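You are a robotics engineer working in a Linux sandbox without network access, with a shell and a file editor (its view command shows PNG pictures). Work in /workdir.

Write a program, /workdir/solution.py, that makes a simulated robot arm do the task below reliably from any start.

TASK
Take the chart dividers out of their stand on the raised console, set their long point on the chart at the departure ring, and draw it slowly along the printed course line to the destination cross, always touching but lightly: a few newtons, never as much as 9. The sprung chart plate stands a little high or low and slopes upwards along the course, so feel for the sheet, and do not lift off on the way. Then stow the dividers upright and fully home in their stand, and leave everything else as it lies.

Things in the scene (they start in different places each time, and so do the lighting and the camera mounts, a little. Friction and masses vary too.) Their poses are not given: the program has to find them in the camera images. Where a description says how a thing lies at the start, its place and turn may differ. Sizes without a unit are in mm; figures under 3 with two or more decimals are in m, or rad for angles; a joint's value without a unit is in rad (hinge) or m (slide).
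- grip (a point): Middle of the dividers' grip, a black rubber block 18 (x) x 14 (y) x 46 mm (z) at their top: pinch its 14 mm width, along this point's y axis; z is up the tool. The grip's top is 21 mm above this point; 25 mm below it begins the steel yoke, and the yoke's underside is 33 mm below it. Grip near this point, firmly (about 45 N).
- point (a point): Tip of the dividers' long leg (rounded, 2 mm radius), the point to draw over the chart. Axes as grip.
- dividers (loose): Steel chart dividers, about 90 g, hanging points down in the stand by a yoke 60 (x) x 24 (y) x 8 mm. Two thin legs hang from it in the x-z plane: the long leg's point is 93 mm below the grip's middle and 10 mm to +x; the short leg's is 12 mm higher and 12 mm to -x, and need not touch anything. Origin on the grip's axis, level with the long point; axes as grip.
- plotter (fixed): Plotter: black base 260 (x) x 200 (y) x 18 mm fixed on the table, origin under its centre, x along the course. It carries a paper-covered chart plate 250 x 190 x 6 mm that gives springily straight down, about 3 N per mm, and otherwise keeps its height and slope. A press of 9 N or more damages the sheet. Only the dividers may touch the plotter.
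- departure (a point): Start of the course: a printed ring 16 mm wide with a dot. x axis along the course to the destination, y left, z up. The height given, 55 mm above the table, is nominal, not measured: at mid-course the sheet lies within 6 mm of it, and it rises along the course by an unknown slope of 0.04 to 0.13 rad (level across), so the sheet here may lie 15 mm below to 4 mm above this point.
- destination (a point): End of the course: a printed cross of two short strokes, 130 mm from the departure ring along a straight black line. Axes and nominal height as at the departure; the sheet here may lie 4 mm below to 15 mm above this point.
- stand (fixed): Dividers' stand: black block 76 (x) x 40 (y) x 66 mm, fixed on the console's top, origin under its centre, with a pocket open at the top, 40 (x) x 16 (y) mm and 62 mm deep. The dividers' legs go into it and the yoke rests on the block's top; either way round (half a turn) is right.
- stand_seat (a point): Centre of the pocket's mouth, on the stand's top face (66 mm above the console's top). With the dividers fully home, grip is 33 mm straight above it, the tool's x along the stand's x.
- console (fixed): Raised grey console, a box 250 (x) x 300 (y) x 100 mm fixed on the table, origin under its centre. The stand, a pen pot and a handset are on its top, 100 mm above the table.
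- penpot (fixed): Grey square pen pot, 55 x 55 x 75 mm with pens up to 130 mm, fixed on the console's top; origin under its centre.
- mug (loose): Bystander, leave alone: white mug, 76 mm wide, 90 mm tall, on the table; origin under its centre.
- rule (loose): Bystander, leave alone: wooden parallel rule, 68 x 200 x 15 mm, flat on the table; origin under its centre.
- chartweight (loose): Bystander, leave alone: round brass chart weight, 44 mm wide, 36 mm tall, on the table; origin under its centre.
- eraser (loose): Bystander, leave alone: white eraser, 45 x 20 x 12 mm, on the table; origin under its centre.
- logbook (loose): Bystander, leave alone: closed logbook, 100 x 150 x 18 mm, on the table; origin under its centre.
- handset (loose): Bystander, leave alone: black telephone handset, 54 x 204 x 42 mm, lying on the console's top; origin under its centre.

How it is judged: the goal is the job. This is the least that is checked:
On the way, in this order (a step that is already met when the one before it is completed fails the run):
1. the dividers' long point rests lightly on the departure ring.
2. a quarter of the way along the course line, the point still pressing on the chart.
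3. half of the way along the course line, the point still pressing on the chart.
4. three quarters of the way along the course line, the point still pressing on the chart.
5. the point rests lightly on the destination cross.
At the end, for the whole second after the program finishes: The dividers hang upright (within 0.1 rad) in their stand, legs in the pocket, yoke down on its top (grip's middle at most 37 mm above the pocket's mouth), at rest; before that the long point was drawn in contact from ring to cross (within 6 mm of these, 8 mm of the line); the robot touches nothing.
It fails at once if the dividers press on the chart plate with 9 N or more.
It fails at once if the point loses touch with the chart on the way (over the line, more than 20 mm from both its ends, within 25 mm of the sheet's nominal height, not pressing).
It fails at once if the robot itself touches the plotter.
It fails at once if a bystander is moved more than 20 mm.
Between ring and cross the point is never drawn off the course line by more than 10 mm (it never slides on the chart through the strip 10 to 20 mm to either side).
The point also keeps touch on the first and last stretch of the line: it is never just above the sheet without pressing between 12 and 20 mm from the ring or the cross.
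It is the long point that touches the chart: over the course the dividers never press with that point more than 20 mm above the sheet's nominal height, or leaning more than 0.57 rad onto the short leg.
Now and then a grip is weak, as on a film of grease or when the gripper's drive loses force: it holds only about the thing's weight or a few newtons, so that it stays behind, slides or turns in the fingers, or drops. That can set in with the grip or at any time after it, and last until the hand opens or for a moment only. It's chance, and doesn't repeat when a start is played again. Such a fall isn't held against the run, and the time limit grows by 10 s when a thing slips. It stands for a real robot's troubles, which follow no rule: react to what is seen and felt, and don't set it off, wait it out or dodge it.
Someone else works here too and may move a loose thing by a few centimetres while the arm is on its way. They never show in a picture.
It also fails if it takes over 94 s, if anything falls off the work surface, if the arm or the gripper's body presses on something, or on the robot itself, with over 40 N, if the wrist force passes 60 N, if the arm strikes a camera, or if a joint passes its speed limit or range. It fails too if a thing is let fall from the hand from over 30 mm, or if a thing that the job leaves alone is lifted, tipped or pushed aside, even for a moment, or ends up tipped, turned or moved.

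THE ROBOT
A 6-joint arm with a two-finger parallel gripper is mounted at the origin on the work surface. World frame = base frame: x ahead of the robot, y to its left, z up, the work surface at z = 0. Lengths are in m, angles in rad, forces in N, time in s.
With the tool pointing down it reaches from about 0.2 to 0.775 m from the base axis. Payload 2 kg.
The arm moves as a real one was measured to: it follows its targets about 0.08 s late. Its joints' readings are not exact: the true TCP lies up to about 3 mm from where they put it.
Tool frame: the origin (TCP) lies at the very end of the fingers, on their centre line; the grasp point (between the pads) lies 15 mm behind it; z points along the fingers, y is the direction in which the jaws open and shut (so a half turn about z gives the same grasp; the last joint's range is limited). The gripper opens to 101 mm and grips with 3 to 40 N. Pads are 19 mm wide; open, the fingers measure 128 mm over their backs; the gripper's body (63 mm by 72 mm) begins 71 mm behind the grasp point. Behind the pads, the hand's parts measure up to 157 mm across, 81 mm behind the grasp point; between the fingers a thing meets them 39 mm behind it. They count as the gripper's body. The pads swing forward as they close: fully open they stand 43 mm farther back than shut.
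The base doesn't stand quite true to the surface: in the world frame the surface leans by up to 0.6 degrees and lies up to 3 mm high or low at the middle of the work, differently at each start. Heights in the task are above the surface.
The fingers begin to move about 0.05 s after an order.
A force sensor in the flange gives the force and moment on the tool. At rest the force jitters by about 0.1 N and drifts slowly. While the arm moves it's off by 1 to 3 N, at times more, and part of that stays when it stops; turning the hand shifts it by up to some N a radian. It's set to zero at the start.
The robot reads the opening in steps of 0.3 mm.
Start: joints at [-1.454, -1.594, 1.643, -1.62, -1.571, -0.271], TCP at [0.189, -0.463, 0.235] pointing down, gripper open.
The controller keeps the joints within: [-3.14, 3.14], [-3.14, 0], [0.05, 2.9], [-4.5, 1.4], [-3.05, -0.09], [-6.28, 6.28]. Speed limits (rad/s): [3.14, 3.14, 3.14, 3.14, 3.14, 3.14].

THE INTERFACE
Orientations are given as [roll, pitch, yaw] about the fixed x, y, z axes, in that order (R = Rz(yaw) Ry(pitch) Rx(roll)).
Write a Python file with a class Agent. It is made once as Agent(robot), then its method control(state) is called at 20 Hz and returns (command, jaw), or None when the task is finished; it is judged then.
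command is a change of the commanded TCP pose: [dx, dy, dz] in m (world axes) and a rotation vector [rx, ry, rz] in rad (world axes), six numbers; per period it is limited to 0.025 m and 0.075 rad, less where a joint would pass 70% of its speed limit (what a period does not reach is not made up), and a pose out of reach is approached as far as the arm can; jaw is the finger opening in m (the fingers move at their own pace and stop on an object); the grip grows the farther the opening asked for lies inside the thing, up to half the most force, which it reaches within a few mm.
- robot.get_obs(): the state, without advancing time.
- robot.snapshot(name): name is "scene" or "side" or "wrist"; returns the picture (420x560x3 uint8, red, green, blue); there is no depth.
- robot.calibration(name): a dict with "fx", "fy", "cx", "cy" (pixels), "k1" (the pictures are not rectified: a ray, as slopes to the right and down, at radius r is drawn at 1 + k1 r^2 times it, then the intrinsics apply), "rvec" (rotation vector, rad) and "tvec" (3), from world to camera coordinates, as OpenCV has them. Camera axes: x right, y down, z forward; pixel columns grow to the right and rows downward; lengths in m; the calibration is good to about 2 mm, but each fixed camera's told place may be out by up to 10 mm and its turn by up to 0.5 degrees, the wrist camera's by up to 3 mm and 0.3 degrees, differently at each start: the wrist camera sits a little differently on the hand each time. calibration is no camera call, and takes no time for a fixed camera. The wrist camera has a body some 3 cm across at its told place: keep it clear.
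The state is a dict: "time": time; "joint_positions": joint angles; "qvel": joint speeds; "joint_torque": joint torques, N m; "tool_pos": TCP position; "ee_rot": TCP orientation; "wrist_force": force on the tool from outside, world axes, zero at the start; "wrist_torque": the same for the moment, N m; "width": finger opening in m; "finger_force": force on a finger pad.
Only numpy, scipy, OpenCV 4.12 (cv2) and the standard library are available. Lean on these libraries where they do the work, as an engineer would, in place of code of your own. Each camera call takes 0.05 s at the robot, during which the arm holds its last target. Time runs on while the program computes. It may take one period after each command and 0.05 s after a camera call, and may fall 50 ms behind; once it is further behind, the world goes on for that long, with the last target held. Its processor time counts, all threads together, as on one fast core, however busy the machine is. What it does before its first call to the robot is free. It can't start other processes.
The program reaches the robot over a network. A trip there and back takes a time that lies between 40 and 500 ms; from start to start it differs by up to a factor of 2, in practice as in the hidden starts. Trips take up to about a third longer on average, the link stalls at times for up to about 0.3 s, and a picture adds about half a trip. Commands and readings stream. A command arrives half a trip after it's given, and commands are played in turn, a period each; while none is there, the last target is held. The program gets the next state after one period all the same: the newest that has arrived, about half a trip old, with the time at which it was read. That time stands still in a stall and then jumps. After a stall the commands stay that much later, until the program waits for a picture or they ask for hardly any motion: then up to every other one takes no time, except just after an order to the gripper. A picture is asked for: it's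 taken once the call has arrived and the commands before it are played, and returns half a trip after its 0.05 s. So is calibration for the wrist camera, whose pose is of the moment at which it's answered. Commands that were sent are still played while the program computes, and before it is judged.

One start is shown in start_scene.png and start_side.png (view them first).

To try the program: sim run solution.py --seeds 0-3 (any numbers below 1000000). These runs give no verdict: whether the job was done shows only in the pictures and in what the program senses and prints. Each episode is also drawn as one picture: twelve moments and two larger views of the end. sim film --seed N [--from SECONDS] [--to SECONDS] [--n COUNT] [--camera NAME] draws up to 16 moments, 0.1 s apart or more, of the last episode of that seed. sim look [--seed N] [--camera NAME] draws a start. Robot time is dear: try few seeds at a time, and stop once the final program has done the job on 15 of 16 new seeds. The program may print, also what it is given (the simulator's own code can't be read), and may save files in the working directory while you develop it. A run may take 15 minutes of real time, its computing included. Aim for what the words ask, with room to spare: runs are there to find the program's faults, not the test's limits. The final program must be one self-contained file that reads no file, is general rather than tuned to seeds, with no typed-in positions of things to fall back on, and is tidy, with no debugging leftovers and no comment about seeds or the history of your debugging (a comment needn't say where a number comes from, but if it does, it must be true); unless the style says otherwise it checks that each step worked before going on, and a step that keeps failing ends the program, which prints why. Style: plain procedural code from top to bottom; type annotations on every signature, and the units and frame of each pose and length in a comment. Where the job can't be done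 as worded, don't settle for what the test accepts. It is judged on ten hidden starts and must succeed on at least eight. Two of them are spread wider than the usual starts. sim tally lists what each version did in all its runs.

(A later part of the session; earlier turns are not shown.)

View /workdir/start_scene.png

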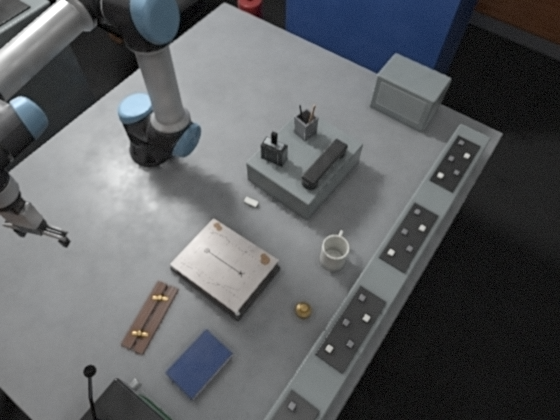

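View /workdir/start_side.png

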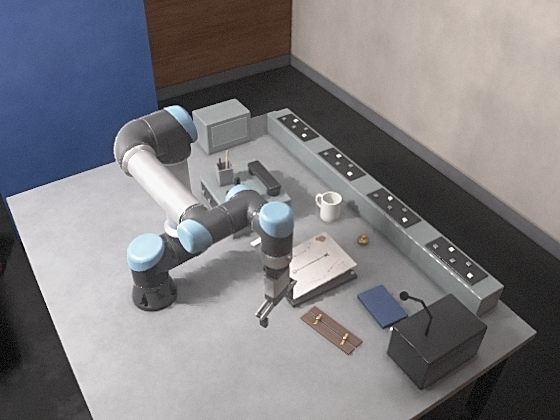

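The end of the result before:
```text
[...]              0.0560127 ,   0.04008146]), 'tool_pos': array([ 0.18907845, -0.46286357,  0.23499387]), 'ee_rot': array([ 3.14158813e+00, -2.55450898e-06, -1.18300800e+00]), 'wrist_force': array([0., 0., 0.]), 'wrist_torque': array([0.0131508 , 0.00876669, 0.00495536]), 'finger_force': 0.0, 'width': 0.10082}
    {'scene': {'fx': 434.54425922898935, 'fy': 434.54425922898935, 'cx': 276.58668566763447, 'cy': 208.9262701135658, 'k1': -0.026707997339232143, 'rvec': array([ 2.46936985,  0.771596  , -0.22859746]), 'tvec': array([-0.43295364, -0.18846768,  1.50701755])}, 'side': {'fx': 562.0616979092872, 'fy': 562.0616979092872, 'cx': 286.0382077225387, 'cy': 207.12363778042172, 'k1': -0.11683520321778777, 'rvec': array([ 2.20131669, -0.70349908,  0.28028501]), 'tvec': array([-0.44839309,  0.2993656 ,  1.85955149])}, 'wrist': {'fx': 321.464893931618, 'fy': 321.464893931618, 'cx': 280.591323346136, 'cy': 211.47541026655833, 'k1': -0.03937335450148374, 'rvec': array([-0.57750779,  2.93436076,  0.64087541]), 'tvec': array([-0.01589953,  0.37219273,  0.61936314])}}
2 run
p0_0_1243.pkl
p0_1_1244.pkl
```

```bash
cd /workdir; cat > a0.py <<'E'
import pickle,glob,numpy as np,cv2
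from scipy.spatial.transform import Rotation as Ro
np.set_printoptions(precision=4,suppress=True)
out=[]
for f in sorted(glob.glob('d/p0_*')):
    d=pickle.load(open(f,'rb'))
    for n in('scene','side','wrist'):
        c=d[n][1];R=Ro.from_rotvec(c['rvec']).as_matrix();p=-R.T@c['tvec'];print(n,p,R[2])
    Rt=Ro.from_euler('xyz',d['st']['ee_rot']).as_matrix()
    print('cam in tool',Rt.T@(p-d['st']['tool_pos']));print(Rt.T@R.T)
    im,c=d['scene']
    K=np.array([[c['fx'],0,c['cx']],[0,c['fy'],c['cy']],[0,0,1]])
    for z in(.055,.166):
        xs,ys=np.meshgrid(np.arange(0.1,0.9,.001),np.arange(.7,-.5,-.002/2))
        uv=cv2.projectPoints(np.c_[xs.ravel(),ys.ravel(),np.full(xs.size,z)],c['rvec'],c['tvec'],K,np.array([c['k1'],0,0,0]))[0].reshape(*xs.shape,2).astype('f4')
        out.append(cv2.remap(im[...,::-1],uv[...,0],uv[...,1],cv2.INTER_CUBIC))
cv2.imwrite('m.png',cv2.resize(np.hstack(out),None,fx=.6,fy=.6))
E
python3 a0.py
```

View /workdir/m.png

```text
scene [ 0.9119 -0.5527  1.1649] [-0.3091  0.4439 -0.8411]
side [-0.2791 -1.2598  1.4435] [ 0.4117  0.6259 -0.6624]
wrist [ 0.2116 -0.558   0.4077] [-0.1586  0.3857 -0.9089]
cam in tool [ 0.0966  0.0151 -0.1727]
[[ 0.001  -0.9089 -0.417 ]
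 [ 1.      0.0007  0.0009]
 [-0.0006 -0.417   0.9089]]
scene [ 0.8975 -0.5375  1.2082] [-0.2982  0.4218 -0.8563]
side [-0.2901 -1.2827  1.416 ] [ 0.4169  0.6371 -0.6483]
wrist [ 0.2116 -0.558   0.4077] [-0.1586  0.3857 -0.9089]
cam in tool [ 0.0966  0.0151 -0.1727]
[[ 0.001  -0.9089 -0.417 ]
 [ 1.      0.0006  0.0009]
 [-0.0006 -0.417   0.9089]]
```

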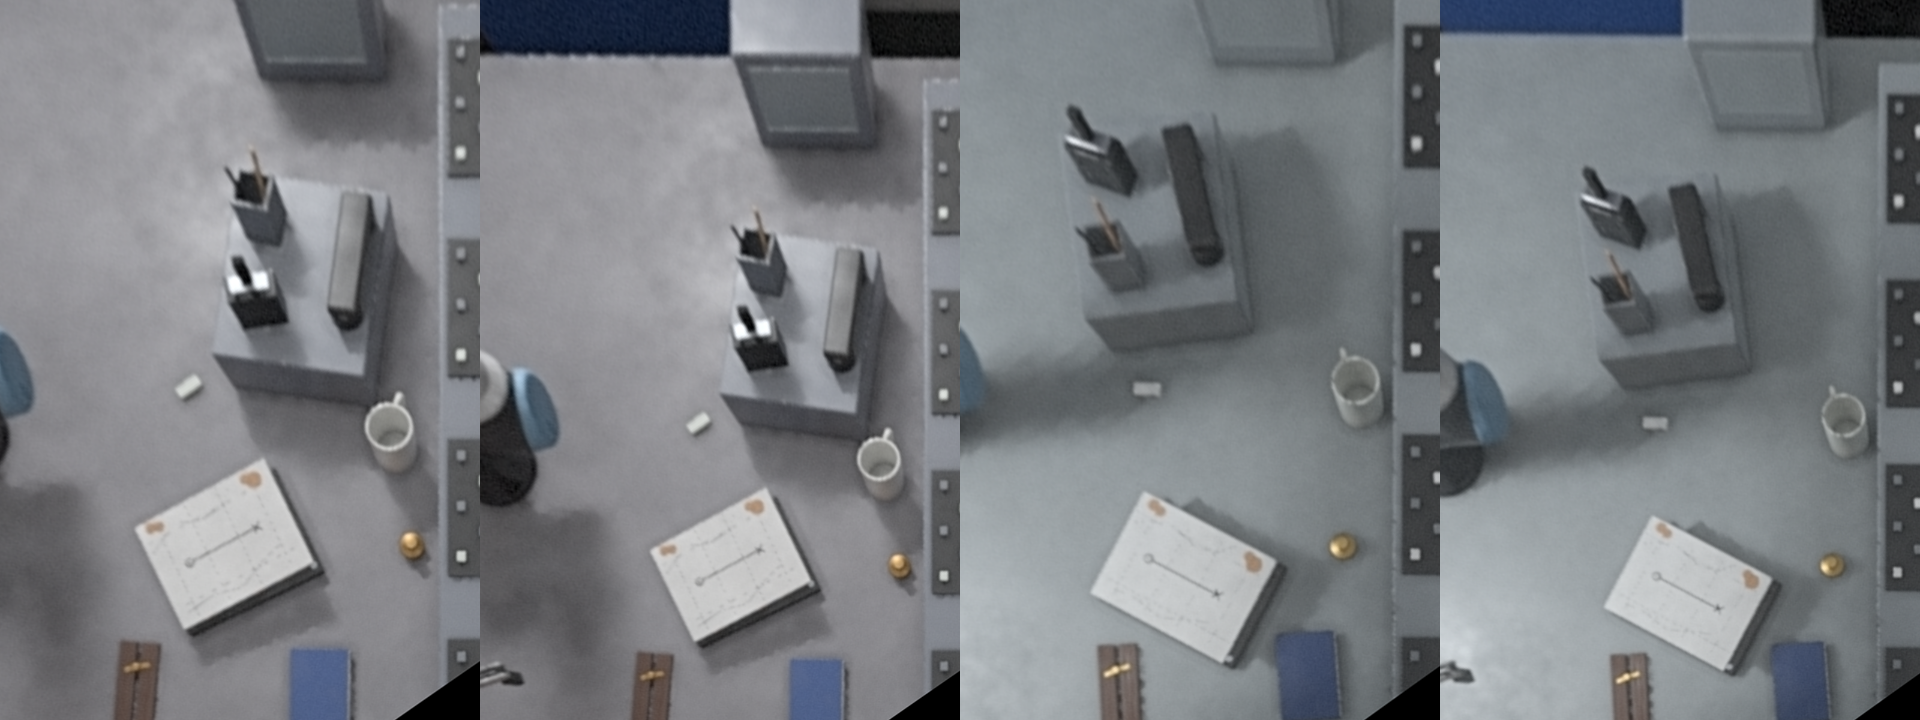

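```bash
cd /workdir; cat > probe0.py <<'E'
import numpy as np, pickle, os, time
class Agent:
    def __init__(s, robot):
        s.r=robot
    def control(s, st):
        r=s.r
        d={'st':st}
        for n in ('scene','side'):
            d[n]=(r.snapshot(n), r.calibration(n))
        pickle.dump(d,open(f'd/p0_x_{os.getpid()}.pkl','wb'))
        print(os.getpid(), r.get_obs()['time'])
        return None
E
sim run probe0.py --seeds 6-21 | grep -v -e peaks -e printed | paste - -; python3 -c "
import pickle,glob,numpy as np,cv2
ims=[pickle.load(open(f,'rb'))['scene'][0][40:380,120:440,::-1] for f in sorted(glob.glob('d/p0_*'))]
cv2.imwrite('m.png',np.vstack([np.hstack(ims[i:i+6]) for i in (0,6,12)]))"
```

View /workdir/m.png

```text
seed 6: ran (1.59 s)	    1563 0.2583
seed 7: ran (1.63 s)	    1565 0.2917
seed 8: ran (1.54 s)	    1566 0.2167
seed 9: ran (1.55 s)	    1567 0.225
seed 10: ran (1.57 s)	    1924 0.2417
seed 11: ran (1.57 s)	    1927 0.25
seed 12: ran (1.53 s)	    1930 0.2083
seed 13: ran (1.55 s)	    1933 0.225
seed 14: ran (1.54 s)	    2284 0.2167
seed 15: ran (1.59 s)	    2287 0.2583
seed 16: ran (1.62 s)	    2290 0.2833
seed 17: ran (1.52 s)	    2293 0.2083
seed 18: ran (1.6 s)	    2644 0.2667
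seed 19: ran (1.62 s)	    2647 0.2833
seed 20: ran (1.63 s)	    2650 0.3
seed 21: ran (1.57 s)	    2653 0.2417
16 run
```

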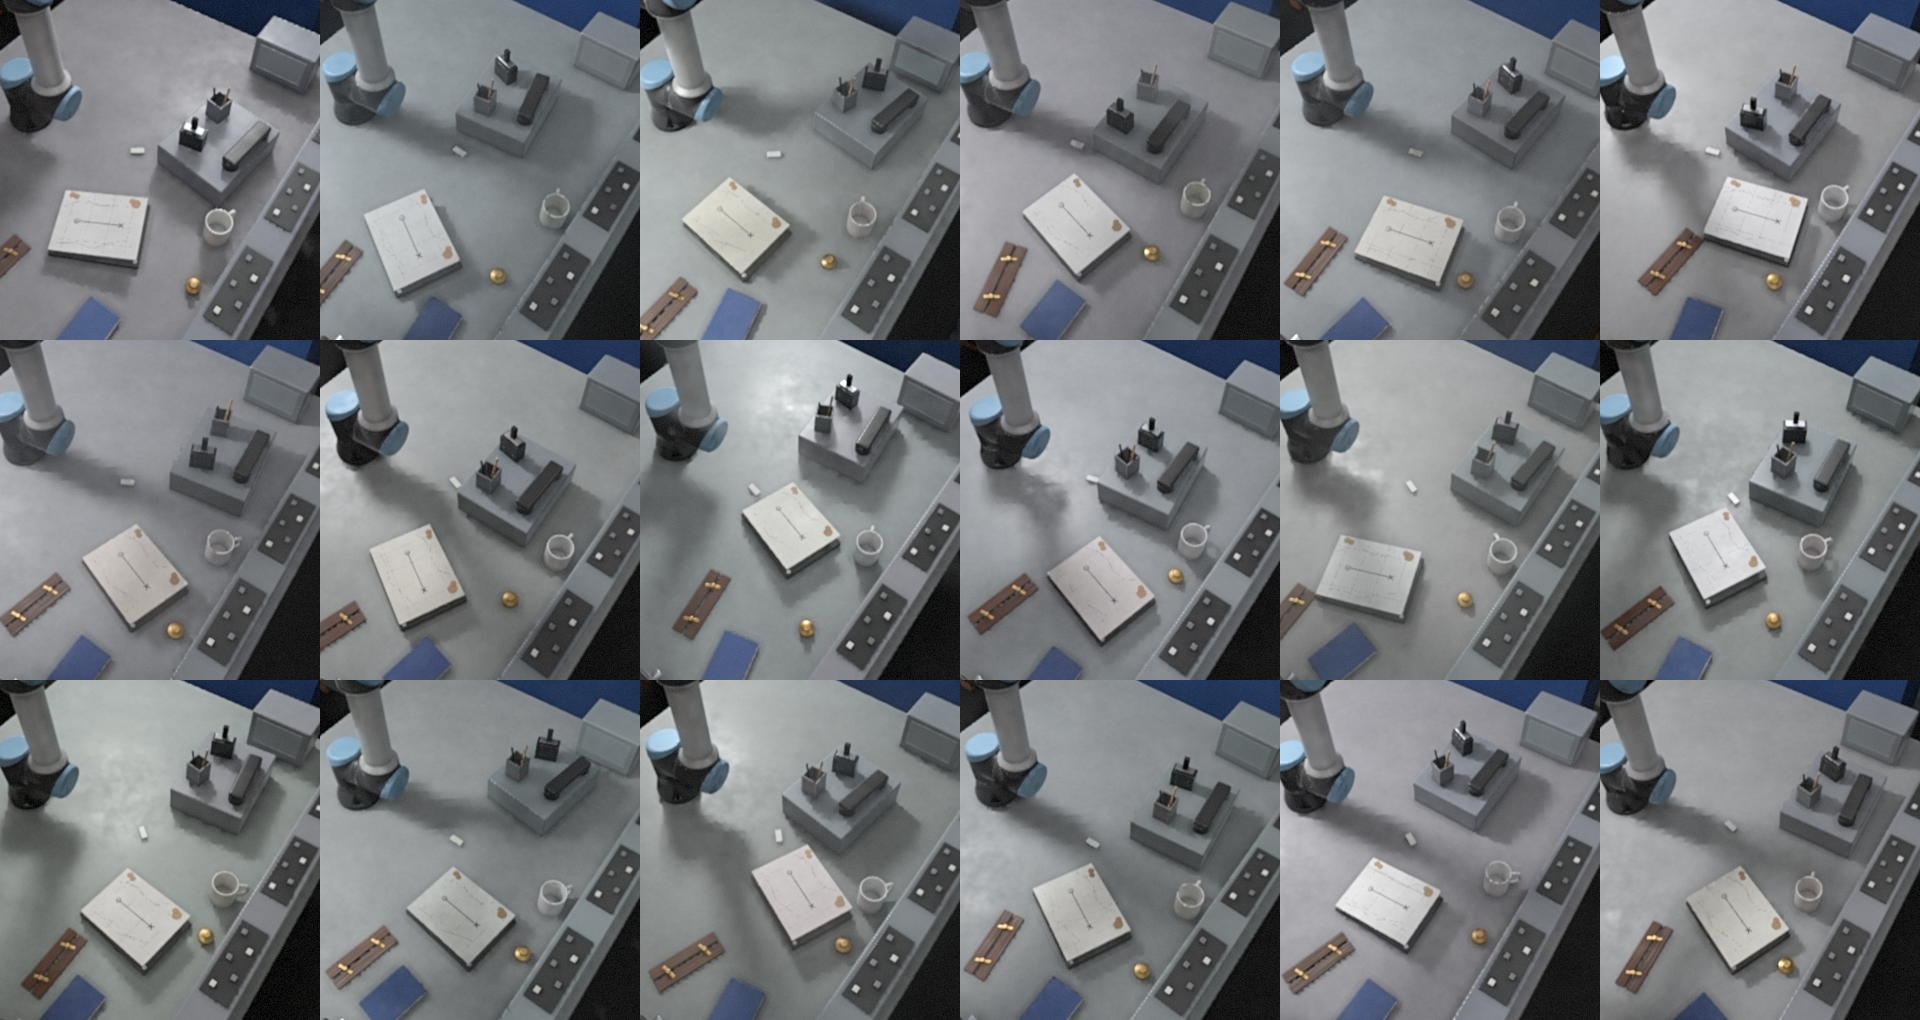

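```bash
cd /workdir; cat > v.py <<'E'
import numpy as np, cv2
from scipy.spatial.transform import Rotation
from typing import NamedTuple
class View(NamedTuple):
    grey: np.ndarray
    K: np.ndarray
    dist: np.ndarray
    R: np.ndarray
    eye: np.ndarray
def mkview(im,c):
    R=Rotation.from_rotvec(c['rvec']).as_matrix()
    return View(cv2.cvtColor(im,cv2.COLOR_RGB2GRAY).astype('f4'),np.array([[c['fx'],0,c['cx']],[0,c['fy'],c['cy']],[0,0,1]]),np.array([c['k1'],0,0,0]),R,-R.T@c['tvec'])
def project(v,p):
    q=(p-v.eye)@v.R.T; s=q[...,:2]/q[...,2:]
    return s*(1+v.dist[0]*(s**2).sum(-1,keepdims=True))*v.K[0,0]+v.K[:2,2]
def sample(v,p):
    uv=project(v,p).astype('f4')
    return cv2.remap(v.grey,uv[...,0],uv[...,1],cv2.INTER_LINEAR,borderMode=cv2.BORDER_REPLICATE)
def grid(c,half,step):
    xs,ys=np.meshgrid(np.arange(-half[0],half[0]+step/2,step),np.arange(-half[1],half[1]+step/2,step))
    return np.dstack([xs,ys,0*xs])+c
def rz(a): return Rotation.from_euler('z',a).as_matrix()
def box(sx,sy,z0,z1): return np.array([[x*sx/2,y*sy/2,z] for x in(-1,1) for y in(-1,1) for z in(z0,z1)])
def coarse_chart(v):
    step=.003
    g=grid([.5,0,.055],(.45,.7),step); im=np.log(sample(v,g)+10)
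    ridge=cv2.morphologyEx(im,cv2.MORPH_BLACKHAT,np.ones((5,5)))
    best=[]
    t=grid([0,0,0],(.18,.18),step)
    for a in np.arange(0,np.pi,np.pi/36):
        q=np.abs(t@rz(a))
        inner=(q[...,0]<.125)&(q[...,1]<.095); outer=(q[...,0]<.145)&(q[...,1]<.115)&~inner
        inner&=~((q[...,0]<.105)&(q[...,1]<.075))
        line=(q[...,0]<.065)&(q[...,1]<.004); beside=(q[...,0]<.1)&(q[...,1]<.06)&~line
        s1=cv2.filter2D(im,-1,inner/inner.sum()-outer/outer.sum())
        s2=cv2.filter2D(ridge,-1,line/line.sum()-beside/beside.sum())
        s=np.clip(s1,0,None)*np.clip(s2,0,None)
        i=np.unravel_index(s.argmax(),s.shape); s_=s.copy(); s_[np.linalg.norm(g-g[i],axis=-1)<.1]=0
        best.append((s[i],g[i],a,s1[i],s2[i],s_.max()))
    return max(best,key=lambda b:b[0])
def coarse_stand(v):
    step=.003; z=.15
    g=grid([.5,0,z],(.35,.65),step); im=np.log(sample(v,g)+10)
    out=[]
    def tmpl(c,a):
        m=[]
        for b in (box(.076,.04,.1,.166),box(.018,.014,.174,.22)):
            p=b@rz(a).T+[c[0],c[1],0]; p=v.eye+(p-v.eye)*((z-v.eye[2])/(p[:,2:]-v.eye[2]))
            k=np.zeros((71,71),'u1'); cv2.fillConvexPoly(k,cv2.convexHull(np.int32(((p[:,:2]-c[:2])/step+35)*16)),1,shift=4); m.append(k)
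        return m
    def score(im,c,a):
        body,grip=tmpl(c,a); al=body|grip; ring=cv2.dilate(al,np.ones((9,9)))-al
        grip=grip&(1-body); gr=cv2.dilate(grip,np.ones((9,9)))&ring
        d=lambda i,o:np.clip(cv2.filter2D(im,-1,o/o.sum()-i/i.sum()),0,None)
        T=cv2.matchTemplate(cv2.copyMakeBorder(im,35,35,35,35,cv2.BORDER_REPLICATE),(1-al).astype('f4'),cv2.TM_CCOEFF_NORMED,mask=(al|ring).astype('f4'))
        return np.clip(np.nan_to_num(T),0,1)**2*np.sqrt(d(body,ring)*d(grip,gr))
    S=np.array([score(im,np.array([.5,.25,z]),a) for a in np.arange(0,np.pi,np.pi/12)])
    for k in range(3):
        i=np.unravel_index(S.argmax(),S.shape); out.append((S[i],g[i[1:]],i[0]*np.pi/12)); S[:,np.linalg.norm(g-g[i[1:]],axis=-1)<.06]=0
    return out
if __name__=='__main__':
    import pickle,glob,time
    np.set_printoptions(precision=3,suppress=True)
    ims=[]
    for f in sorted(glob.glob('d/p0_*')):
        d=pickle.load(open(f,'rb')); v=mkview(*d['scene']); t=time.process_time()
        c=coarse_chart(v); t1=time.process_time(); s=coarse_stand(v)
        print(np.r_[c[0]*100,c[1],c[2:5],c[5]*100],[np.r_[x[0],x[1][:2],x[2]] for x in s],round(t1-t,2),round(time.process_time()-t1,2))
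        im=d['scene'][0][...,::-1].copy()
        for p in(c[1]+rz(c[2])[:,0]*k for k in(-.065,.065)): cv2.circle(im,np.int32(project(v,p)),4,(0,0,255))
        for p in box(.076,.04,.1,.166)@rz(s[0][2]).T+[*s[0][1][:2],0]: cv2.circle(im,np.int32(project(v,p)),1,(0,255,0))
        ims.append(im[40:380,120:440])
    cv2.imwrite('m.png',np.vstack([np.hstack(ims[i:i+6]) for i in (0,6,12)]))
E
python3 v.py
```

```text
[ 5.234  0.473 -0.208  0.055  0.524  0.489  0.107  1.073] [array([0.347, 0.564, 0.127, 0.524]), array([0.26 , 0.564, 0.268, 1.047]), array([0.093, 0.756, 0.199, 0.262])] 1.15 0.55
[ 3.96   0.473 -0.262  0.055  2.618  0.388  0.102  1.034] [array([0.177, 0.378, 0.361, 2.88 ]), array([0.153, 0.513, 0.34 , 1.571]), array([0.138, 0.531, 0.259, 1.571])] 0.81 0.48
[ 5.187  0.449 -0.31   0.055  3.054  0.155  0.335  4.15 ] [array([0.244, 0.549, 0.424, 0.262]), array([0.078, 0.507, 0.298, 2.88 ]), array([ 0.066,  0.51 , -0.482,  1.309])] 0.9 0.6
[ 4.761  0.5   -0.187  0.055  2.88   0.415  0.115  4.528] [array([0.309, 0.447, 0.121, 0.   ]), array([0.125, 0.591, 0.133, 1.309]), array([0.077, 0.45 , 0.265, 0.785])] 0.95 0.61
[ 4.487  0.572 -0.205  0.055  0.349  0.41   0.109  0.941] [array([0.177, 0.51 , 0.376, 0.524]), array([ 0.084,  0.735, -0.197,  1.571]), array([0.07 , 0.483, 0.229, 0.785])] 0.82 0.48
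[ 6.47   0.719 -0.016  0.055  1.833  0.186  0.348  2.36 ] [array([0.375, 0.429, 0.145, 0.524]), array([0.184, 0.45 , 0.295, 2.618]), array([0.113, 0.585, 0.277, 1.571])] 0.78 0.5
[ 4.88   0.557 -0.259  0.055  2.793  0.135  0.362  4.197] [array([0.313, 0.582, 0.223, 0.524]), array([0.135, 0.561, 0.364, 1.833]), array([0.106, 0.711, 0.259, 1.309])] 0.96 0.61
[ 5.181  0.47  -0.247  0.055  2.705  0.445  0.116  2.233] [array([0.364, 0.468, 0.214, 0.524]), array([0.148, 0.477, 0.07 , 0.785]), array([0.132, 0.624, 0.181, 1.047])] 0.92 0.52
[ 4.953  0.524 -0.037  0.055  2.88   0.482  0.103  4.148] [array([0.32 , 0.417, 0.412, 2.618]), array([0.28 , 0.426, 0.274, 2.356]), array([0.107, 0.588, 0.379, 0.   ])] 0.85 0.6
[ 7.276  0.575 -0.292  0.055  2.88   0.151  0.483  5.211] [array([0.437, 0.45 , 0.259, 0.524]), array([0.187, 0.453, 0.133, 0.   ]), array([0.116, 0.591, 0.253, 1.571])] 0.89 0.54
[ 3.574  0.494 -0.241  0.055  0.349  0.371  0.096  1.18 ] [array([0.279, 0.561, 0.352, 0.524]), array([ 0.127,  0.651, -0.224,  1.833]), array([0.11 , 0.576, 0.193, 2.88 ])] 0.87 0.6
[ 5.517  0.494 -0.142  0.055  2.705  0.484  0.114  4.841] [array([0.351, 0.48 , 0.298, 0.524]), array([0.148, 0.525, 0.154, 2.618]), array([0.089, 0.684, 0.25 , 0.   ])] 0.93 0.64
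[6.273 0.458 0.566 0.055 2.094 0.103 0.608 1.029] [array([0.432, 0.516, 0.433, 0.524]), array([0.243, 0.504, 0.289, 2.618]), array([0.129, 0.645, 0.388, 1.833])] 0.87 0.44
[ 6.182  0.578 -0.166  0.055  3.054  0.435  0.142  5.522] [array([0.447, 0.48 , 0.448, 0.524]), array([0.135, 0.447, 0.307, 2.88 ]), array([0.104, 0.198, 0.025, 2.094])] 0.72 0.56
[ 6.048  0.593 -0.079  0.055  2.705  0.543  0.111  3.638] [array([0.383, 0.471, 0.322, 0.524]), array([0.149, 0.444, 0.187, 2.88 ]), array([0.085, 0.597, 0.298, 1.047])] 0.84 0.62
[ 6.069  0.527 -0.184  0.055  2.705  0.478  0.127  4.382] [array([0.483, 0.522, 0.346, 0.262]), array([0.151, 0.543, 0.19 , 0.785]), array([0.151, 0.657, 0.328, 1.309])] 0.93 0.59
[ 5.353  0.497 -0.286  0.055  0.     0.132  0.405  4.397] [array([0.204, 0.399, 0.394, 2.618]), array([0.131, 0.42 , 0.241, 2.88 ]), array([0.127, 0.552, 0.361, 1.047])] 0.91 0.42
[ 7.167  0.536 -0.265  0.055  2.705  0.157  0.457  6.645] [array([0.306, 0.588, 0.394, 2.88 ]), array([0.142, 0.576, 0.247, 2.88 ]), array([0.128, 0.714, 0.265, 1.309])] 0.78 0.56
```

```bash
cd /workdir; python3 - <<'E'
s=open('v.py').read()
a=s.index('def coarse_chart'); b=s.index('def coarse_stand')
s=s[:a]+'''def coarse_chart(v):
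    step=.004
    g=grid([.5,0,.055],(.44,.7),step/2); im=np.log(sample(v,g)+10)
    ridge=cv2.morphologyEx(im,cv2.MORPH_BLACKHAT,np.ones((7,7)))
    im,ridge,g=[cv2.resize(x,None,fx=.5,fy=.5,interpolation=cv2.INTER_AREA) for x in (im,ridge,g)]
    best=[]
    t=grid([0,0,0],(.18,.18),step)
    for a in np.arange(0,np.pi,np.pi/30):
        q=np.abs(t@rz(a)).astype('f4')
        plate=(q[...,0]<.125)&(q[...,1]<.095); outer=(q[...,0]<.145)&(q[...,1]<.115)&~plate
        line=(q[...,0]<.07)&(q[...,1]<.005); beside=(q[...,0]<.1)&(q[...,1]<.06)&~line
        mean=lambda x,m:cv2.filter2D(x,-1,(m/m.sum()).astype('f4'))
        s1=cv2.filter2D(im,-1,(plate/plate.sum()-outer/outer.sum()).astype('f4'))
        s2=mean(ridge,line)/(mean(ridge,beside)+.01)-1
        s=np.clip(s1,0,None)*np.clip(s2,0,None)
        i=np.unravel_index(s.argmax(),s.shape); s_=s.copy(); s_[np.linalg.norm(g-g[i],axis=-1)<.1]=0
        best.append((s[i],g[i],a,s1[i],s2[i],s_.max()))
    return max(best,key=lambda b:b[0])
'''+s[b:]
open('v.py','w').write(s)
E
python3 v.py | cut -c1-75
```

View /workdir/m.png

```text
[217.207   0.473  -0.207   0.055   0.524   0.517   4.203  28.158] [array([0
[170.437   0.477  -0.263   0.055   2.618   0.398   4.284  39.217] [array([0
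[203.569   0.461  -0.207   0.055   3.037   0.451   4.511 143.14 ] [array([0
[216.357   0.501  -0.187   0.055   2.827   0.429   5.047 154.119] [array([0
[197.217   0.569  -0.207   0.055   0.314   0.46    4.288  24.062] [array([0
[289.21    0.601  -0.075   0.055   0.314   0.616   4.692  23.348] [array([0
[193.456   0.593  -0.163   0.055   2.827   0.399   4.846 149.275] [array([0
[253.268   0.469  -0.247   0.055   2.723   0.49    5.173  91.677] [array([0
[233.99    0.529  -0.039   0.055   2.827   0.538   4.351  92.257] [array([0
[271.617   0.601  -0.195   0.055   2.932   0.469   5.788 127.049] [array([0
[160.898   0.489  -0.243   0.055   0.419   0.377   4.269  19.372] [array([0
[267.017   0.497  -0.143   0.055   2.723   0.539   4.957 180.541] [array([0
[235.182   0.585  -0.171   0.055   3.037   0.525   4.482 115.301] [array([0
[234.714   0.577  -0.167   0.055   3.037   0.449   5.224 153.944] [array([0
[297.401   0.593  -0.079   0.055   2.723   0.578   5.143 123.112] [array([0
[278.011   0.529  -0.183   0.055   2.723   0.495   5.614 156.25 ] [array([0
[213.504   0.493  -0.183   0.055   0.105   0.547   3.904  95.903] [array([0
[321.044   0.577  -0.171   0.055   2.723   0.523   6.144 152.206] [array([0
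```

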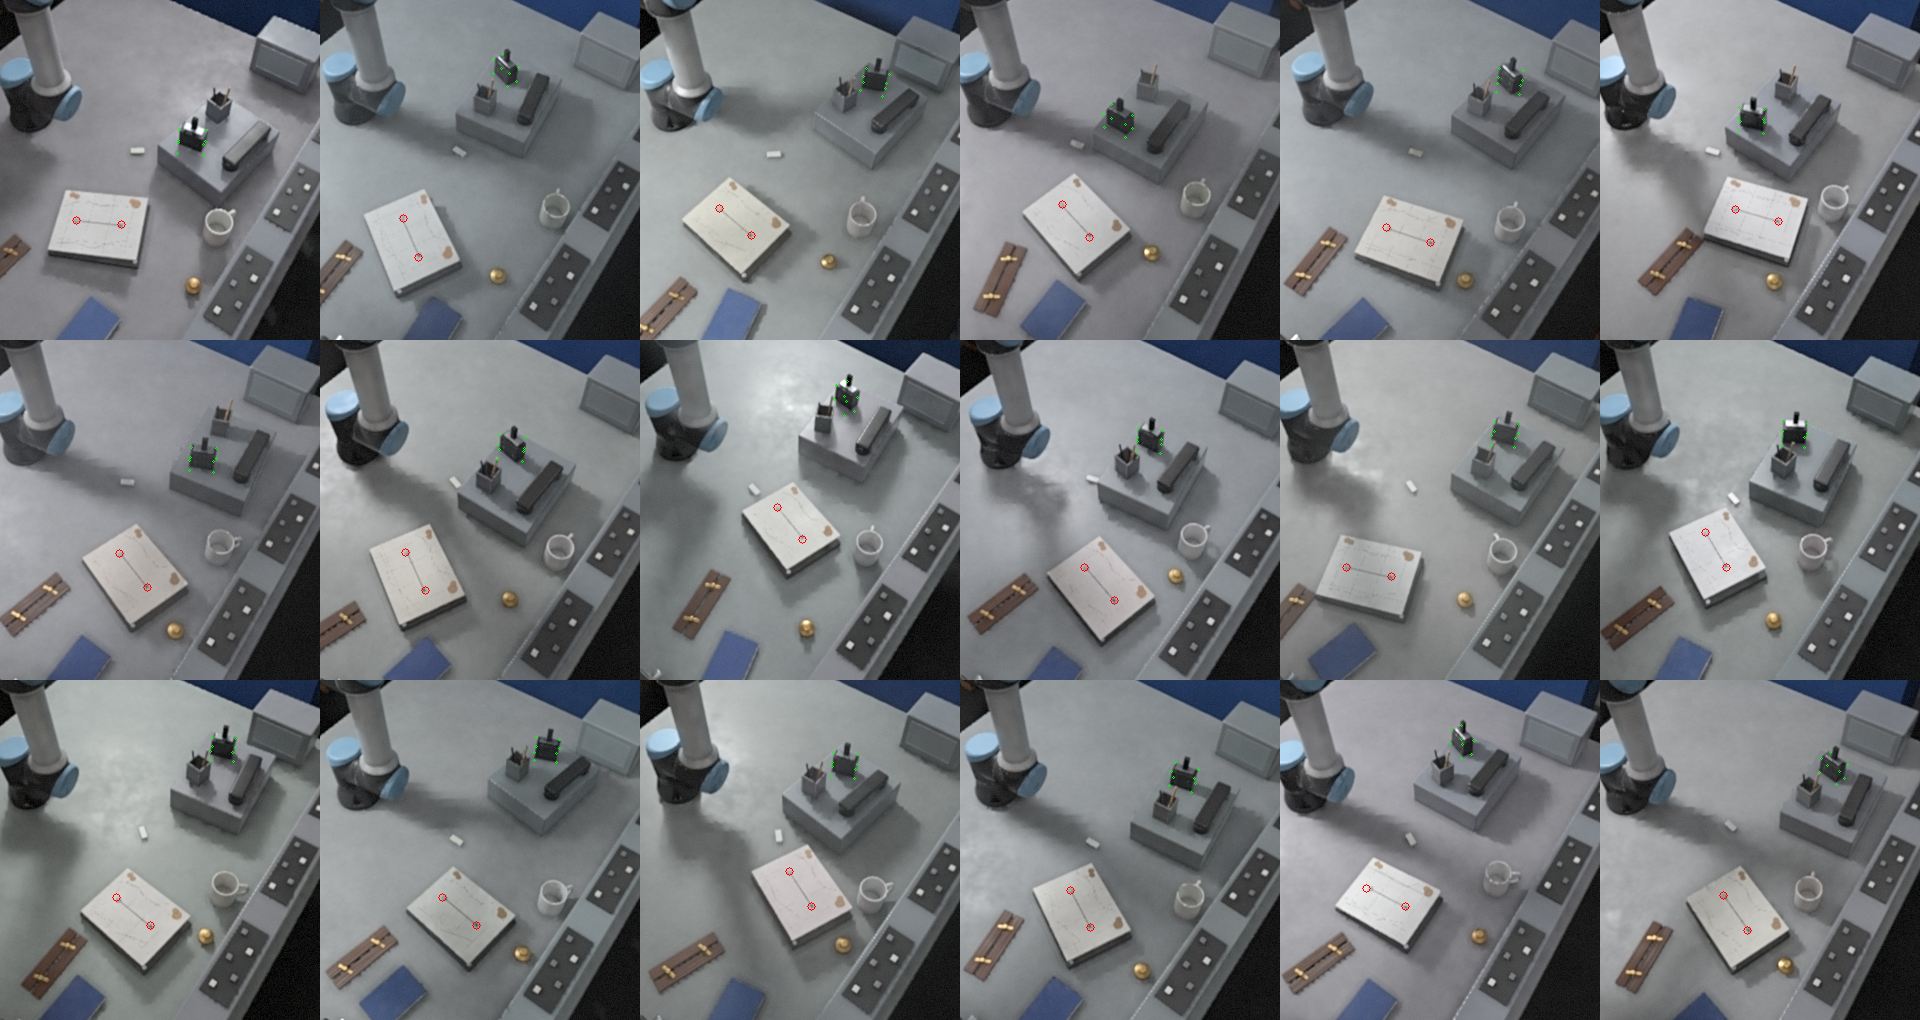

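```bash
cd /workdir; sed '/^if __name__/,$d' v.py > probe1.py; cat >> probe1.py <<'E'
import pickle,os
def down(yaw): return Rotation.from_euler('xyz',[np.pi,0,yaw])
class Agent:
    def __init__(s,robot):
        s.r=robot; s.g=None; s.log=[]; s.pics=[]; s.jaw=.1
    def control(s,st):
        s.st=st
        if s.g is None:
            s.p=st['tool_pos'].copy(); s.R=Rotation.from_euler('xyz',st['ee_rot']); s.g=s.run()
        s.log.append((st,s.p.copy()))
        c=next(s.g,None)
        if c is None: pickle.dump((s.log,s.pics,s.info),open(f'd/p1_{os.getpid()}.pkl','wb')); return None
        return c,s.jaw
    def move(s,p,yaw,v=.3,lin=False):
        p=np.array(p);p0=s.p.copy();R0=s.R;rv=(down(yaw)*R0.inv()).as_rotvec()
        n=int(max(np.linalg.norm(p-p0)/v,np.linalg.norm(rv)/.8,.4)*20)+1
        for i in range(1,n+1):
            u=i/n if lin else .5-.5*np.cos(np.pi*i/n); q=p0+u*(p-p0); R=Rotation.from_rotvec(rv*u)*R0
            c=np.r_[q-s.p,(R*s.R.inv()).as_rotvec()]; s.p=q;s.R=R; yield c
    def hold(s,n):
        for i in range(n): yield np.zeros(6)
    def snap(s):
        yield from s.hold(6)
        im=s.r.snapshot('wrist');o=s.r.get_obs();c=s.r.calibration('wrist'); s.pics.append((im,c,o,s.p.copy()))
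        print(o['time'],o['tool_pos']-s.p,o['wrist_force'])
    def run(s):
        v=mkview(s.r.snapshot('scene'),s.r.calibration('scene'))
        c=coarse_chart(v); k=coarse_stand(v)[0]; s.info=(c,k)
        a=(c[2]+np.pi/2)%np.pi-np.pi/2; C=c[1]
        y=a-np.pi/2
        yield from s.move(C+rz(y)@[-.01,0,.14],y); yield from s.snap()
        yield from s.move(C+rz(y)@[0,-.065,.10],y); yield from s.hold(30)
        yield from s.move(s.p+[0,0,-.01],y,.004,True); yield from s.hold(20)
        yield from s.move(s.p+rz(a)@[.04,0,.004],y,.006,True); yield from s.hold(20)
        yield from s.move(s.p+rz(a)@[.04,0,.004],y,.012,True); yield from s.hold(20)
        y=a
        yield from s.move(C+rz(y)@[-.01,0,.16],y); yield from s.snap()
        yield from s.move(s.p*[1,1,0]+[0,0,.32],y)
        S=k[1]*[1,1,0]; y=(k[2]+np.pi/2)%np.pi-np.pi/2
        yield from s.move(S+rz(y)@[-.0,0,.32],y); yield from s.snap()
        s.jaw=.045
        yield from s.move(S+rz(y)@[.02,0,.26],y); yield from s.snap()
        y-=np.pi/2
        yield from s.move(S+rz(y)@[.02,0,.27],y); yield from s.snap()
        s.jaw=0
        yield from s.move(S+rz(y)@[.02,0,.33],y); yield from s.hold(15);yield from s.snap()
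E
sim run probe1.py --seeds 0-2; python3 -c "
import pickle,glob,numpy as np,cv2
r=[]
for f in sorted(glob.glob('d/p1_*')):
  P=pickle.load(open(f,'rb'))[1]; r.append(np.vstack([p[0][...,::-1] for p in P]))
m=np.hstack(r);cv2.imwrite('m.png',m[:1260]);cv2.imwrite('m2.png',m[1260:])"
```

View /workdir/m.png

View /workdir/m2.png

```text
seed 0: ran (32.36 s, 0.71 s of it while the program computed)
  peaks (forces smoothed over 0.04 s; joint_speed as a share of its limit): {'wrist_N': 2.19, 'joint_speed': 0.65}
  printed:
    2.5333 [ 5.57984188e-06  9.21560382e-06 -3.37449231e-06] [ 3.04108559 -3.11131743 -0.16274819]
    22.6083 [-3.60339918e-06  1.26412911e-06 -4.93623797e-06] [-4.04250619 -0.01084753 -0.43948279]
    25.675 [7.02597990e-07 5.06630092e-06 8.23669915e-08] [-4.85920381 -1.6686504   0.11859029]
    26.65 [2.07337286e-06 2.96419029e-08 2.90145009e-06] [-5.64151801 -1.65618603  0.21149238]
    29.2 [-1.82748219e-06  4.39617683e-06  4.30712171e-06] [ 3.5793423  -1.80995476 -0.05356669]
    30.9583 [-1.76486876e-06  4.42827241e-06  1.73206219e-06] [ 3.17847008 -1.77935655 -0.13388948]
seed 1: ran (31.48 s, 0.66 s of it while the program computed)
  peaks (forces smoothed over 0.04 s; joint_speed as a share of its limit): {'wrist_N': 2.24, 'joint_speed': 0.4}
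  printed:
    2.55 [ 4.58589705e-06  5.16125688e-06 -3.31826806e-06] [ 0.25953905  0.73246191 -0.03871838]
    22.6417 [-4.37801617e-07  5.11113750e-06 -3.61330792e-06] [0.6975047  6.33877383 0.01239342]
    24.8167 [-2.34441915e-06  1.46509831e-05 -2.79017345e-06] [0.77386087 6.07361598 0.12454141]
    25.8083 [ 1.74677268e-06  2.08373353e-07 -6.27543645e-06] [0.6475926  6.40907393 0.28363168]
    28.3417 [ 1.87525268e-07  1.08015621e-06 -4.59505135e-06] [ 1.1440653   0.88531501 -0.12581901]
    30.0833 [1.37141591e-06 1.02974887e-06 8.47736152e-07] [ 0.7720486   1.00779857 -0.18125634]
seed 2: ran (31.67 s, 0.68 s of it while the program computed)
  peaks (forces smoothed over 0.04 s; joint_speed as a share of its limit): {'wrist_N': 2.68, 'joint_speed': 0.66}
  printed:
    2.3667 [-1.68782842e-06  4.06747430e-06 -5.74334787e-06] [-1.52083898 -1.25908801  0.12400754]
    22.4 [-5.15662094e-06 -3.48990693e-06  1.39289517e-06] [ 0.30596734  0.85251213 -0.39949985]
    25.2083 [-4.14974328e-06  3.52490620e-06 -6.46836713e-06] [-0.70083779  1.176751    0.10733535]
    26.1333 [-6.95110325e-06  2.63561412e-06 -1.21928284e-05] [-0.64868324  1.82246119  0.59656456]
    28.625 [-3.25028449e-06  1.70910961e-06  6.24218021e-06] [ 0.22915557  0.24666409 -0.28643937]
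    30.3 [-7.80221553e-06  1.11409473e-07 -2.57624736e-06] [-0.18873547  0.29231199 -0.29133451]
seed 0 drawn, picture: /workdir/pics/film_21_0.png
seed 1 drawn, picture: /workdir/pics/film_21_1.png
seed 2 drawn, picture: /workdir/pics/film_21_2.png
3 run
```

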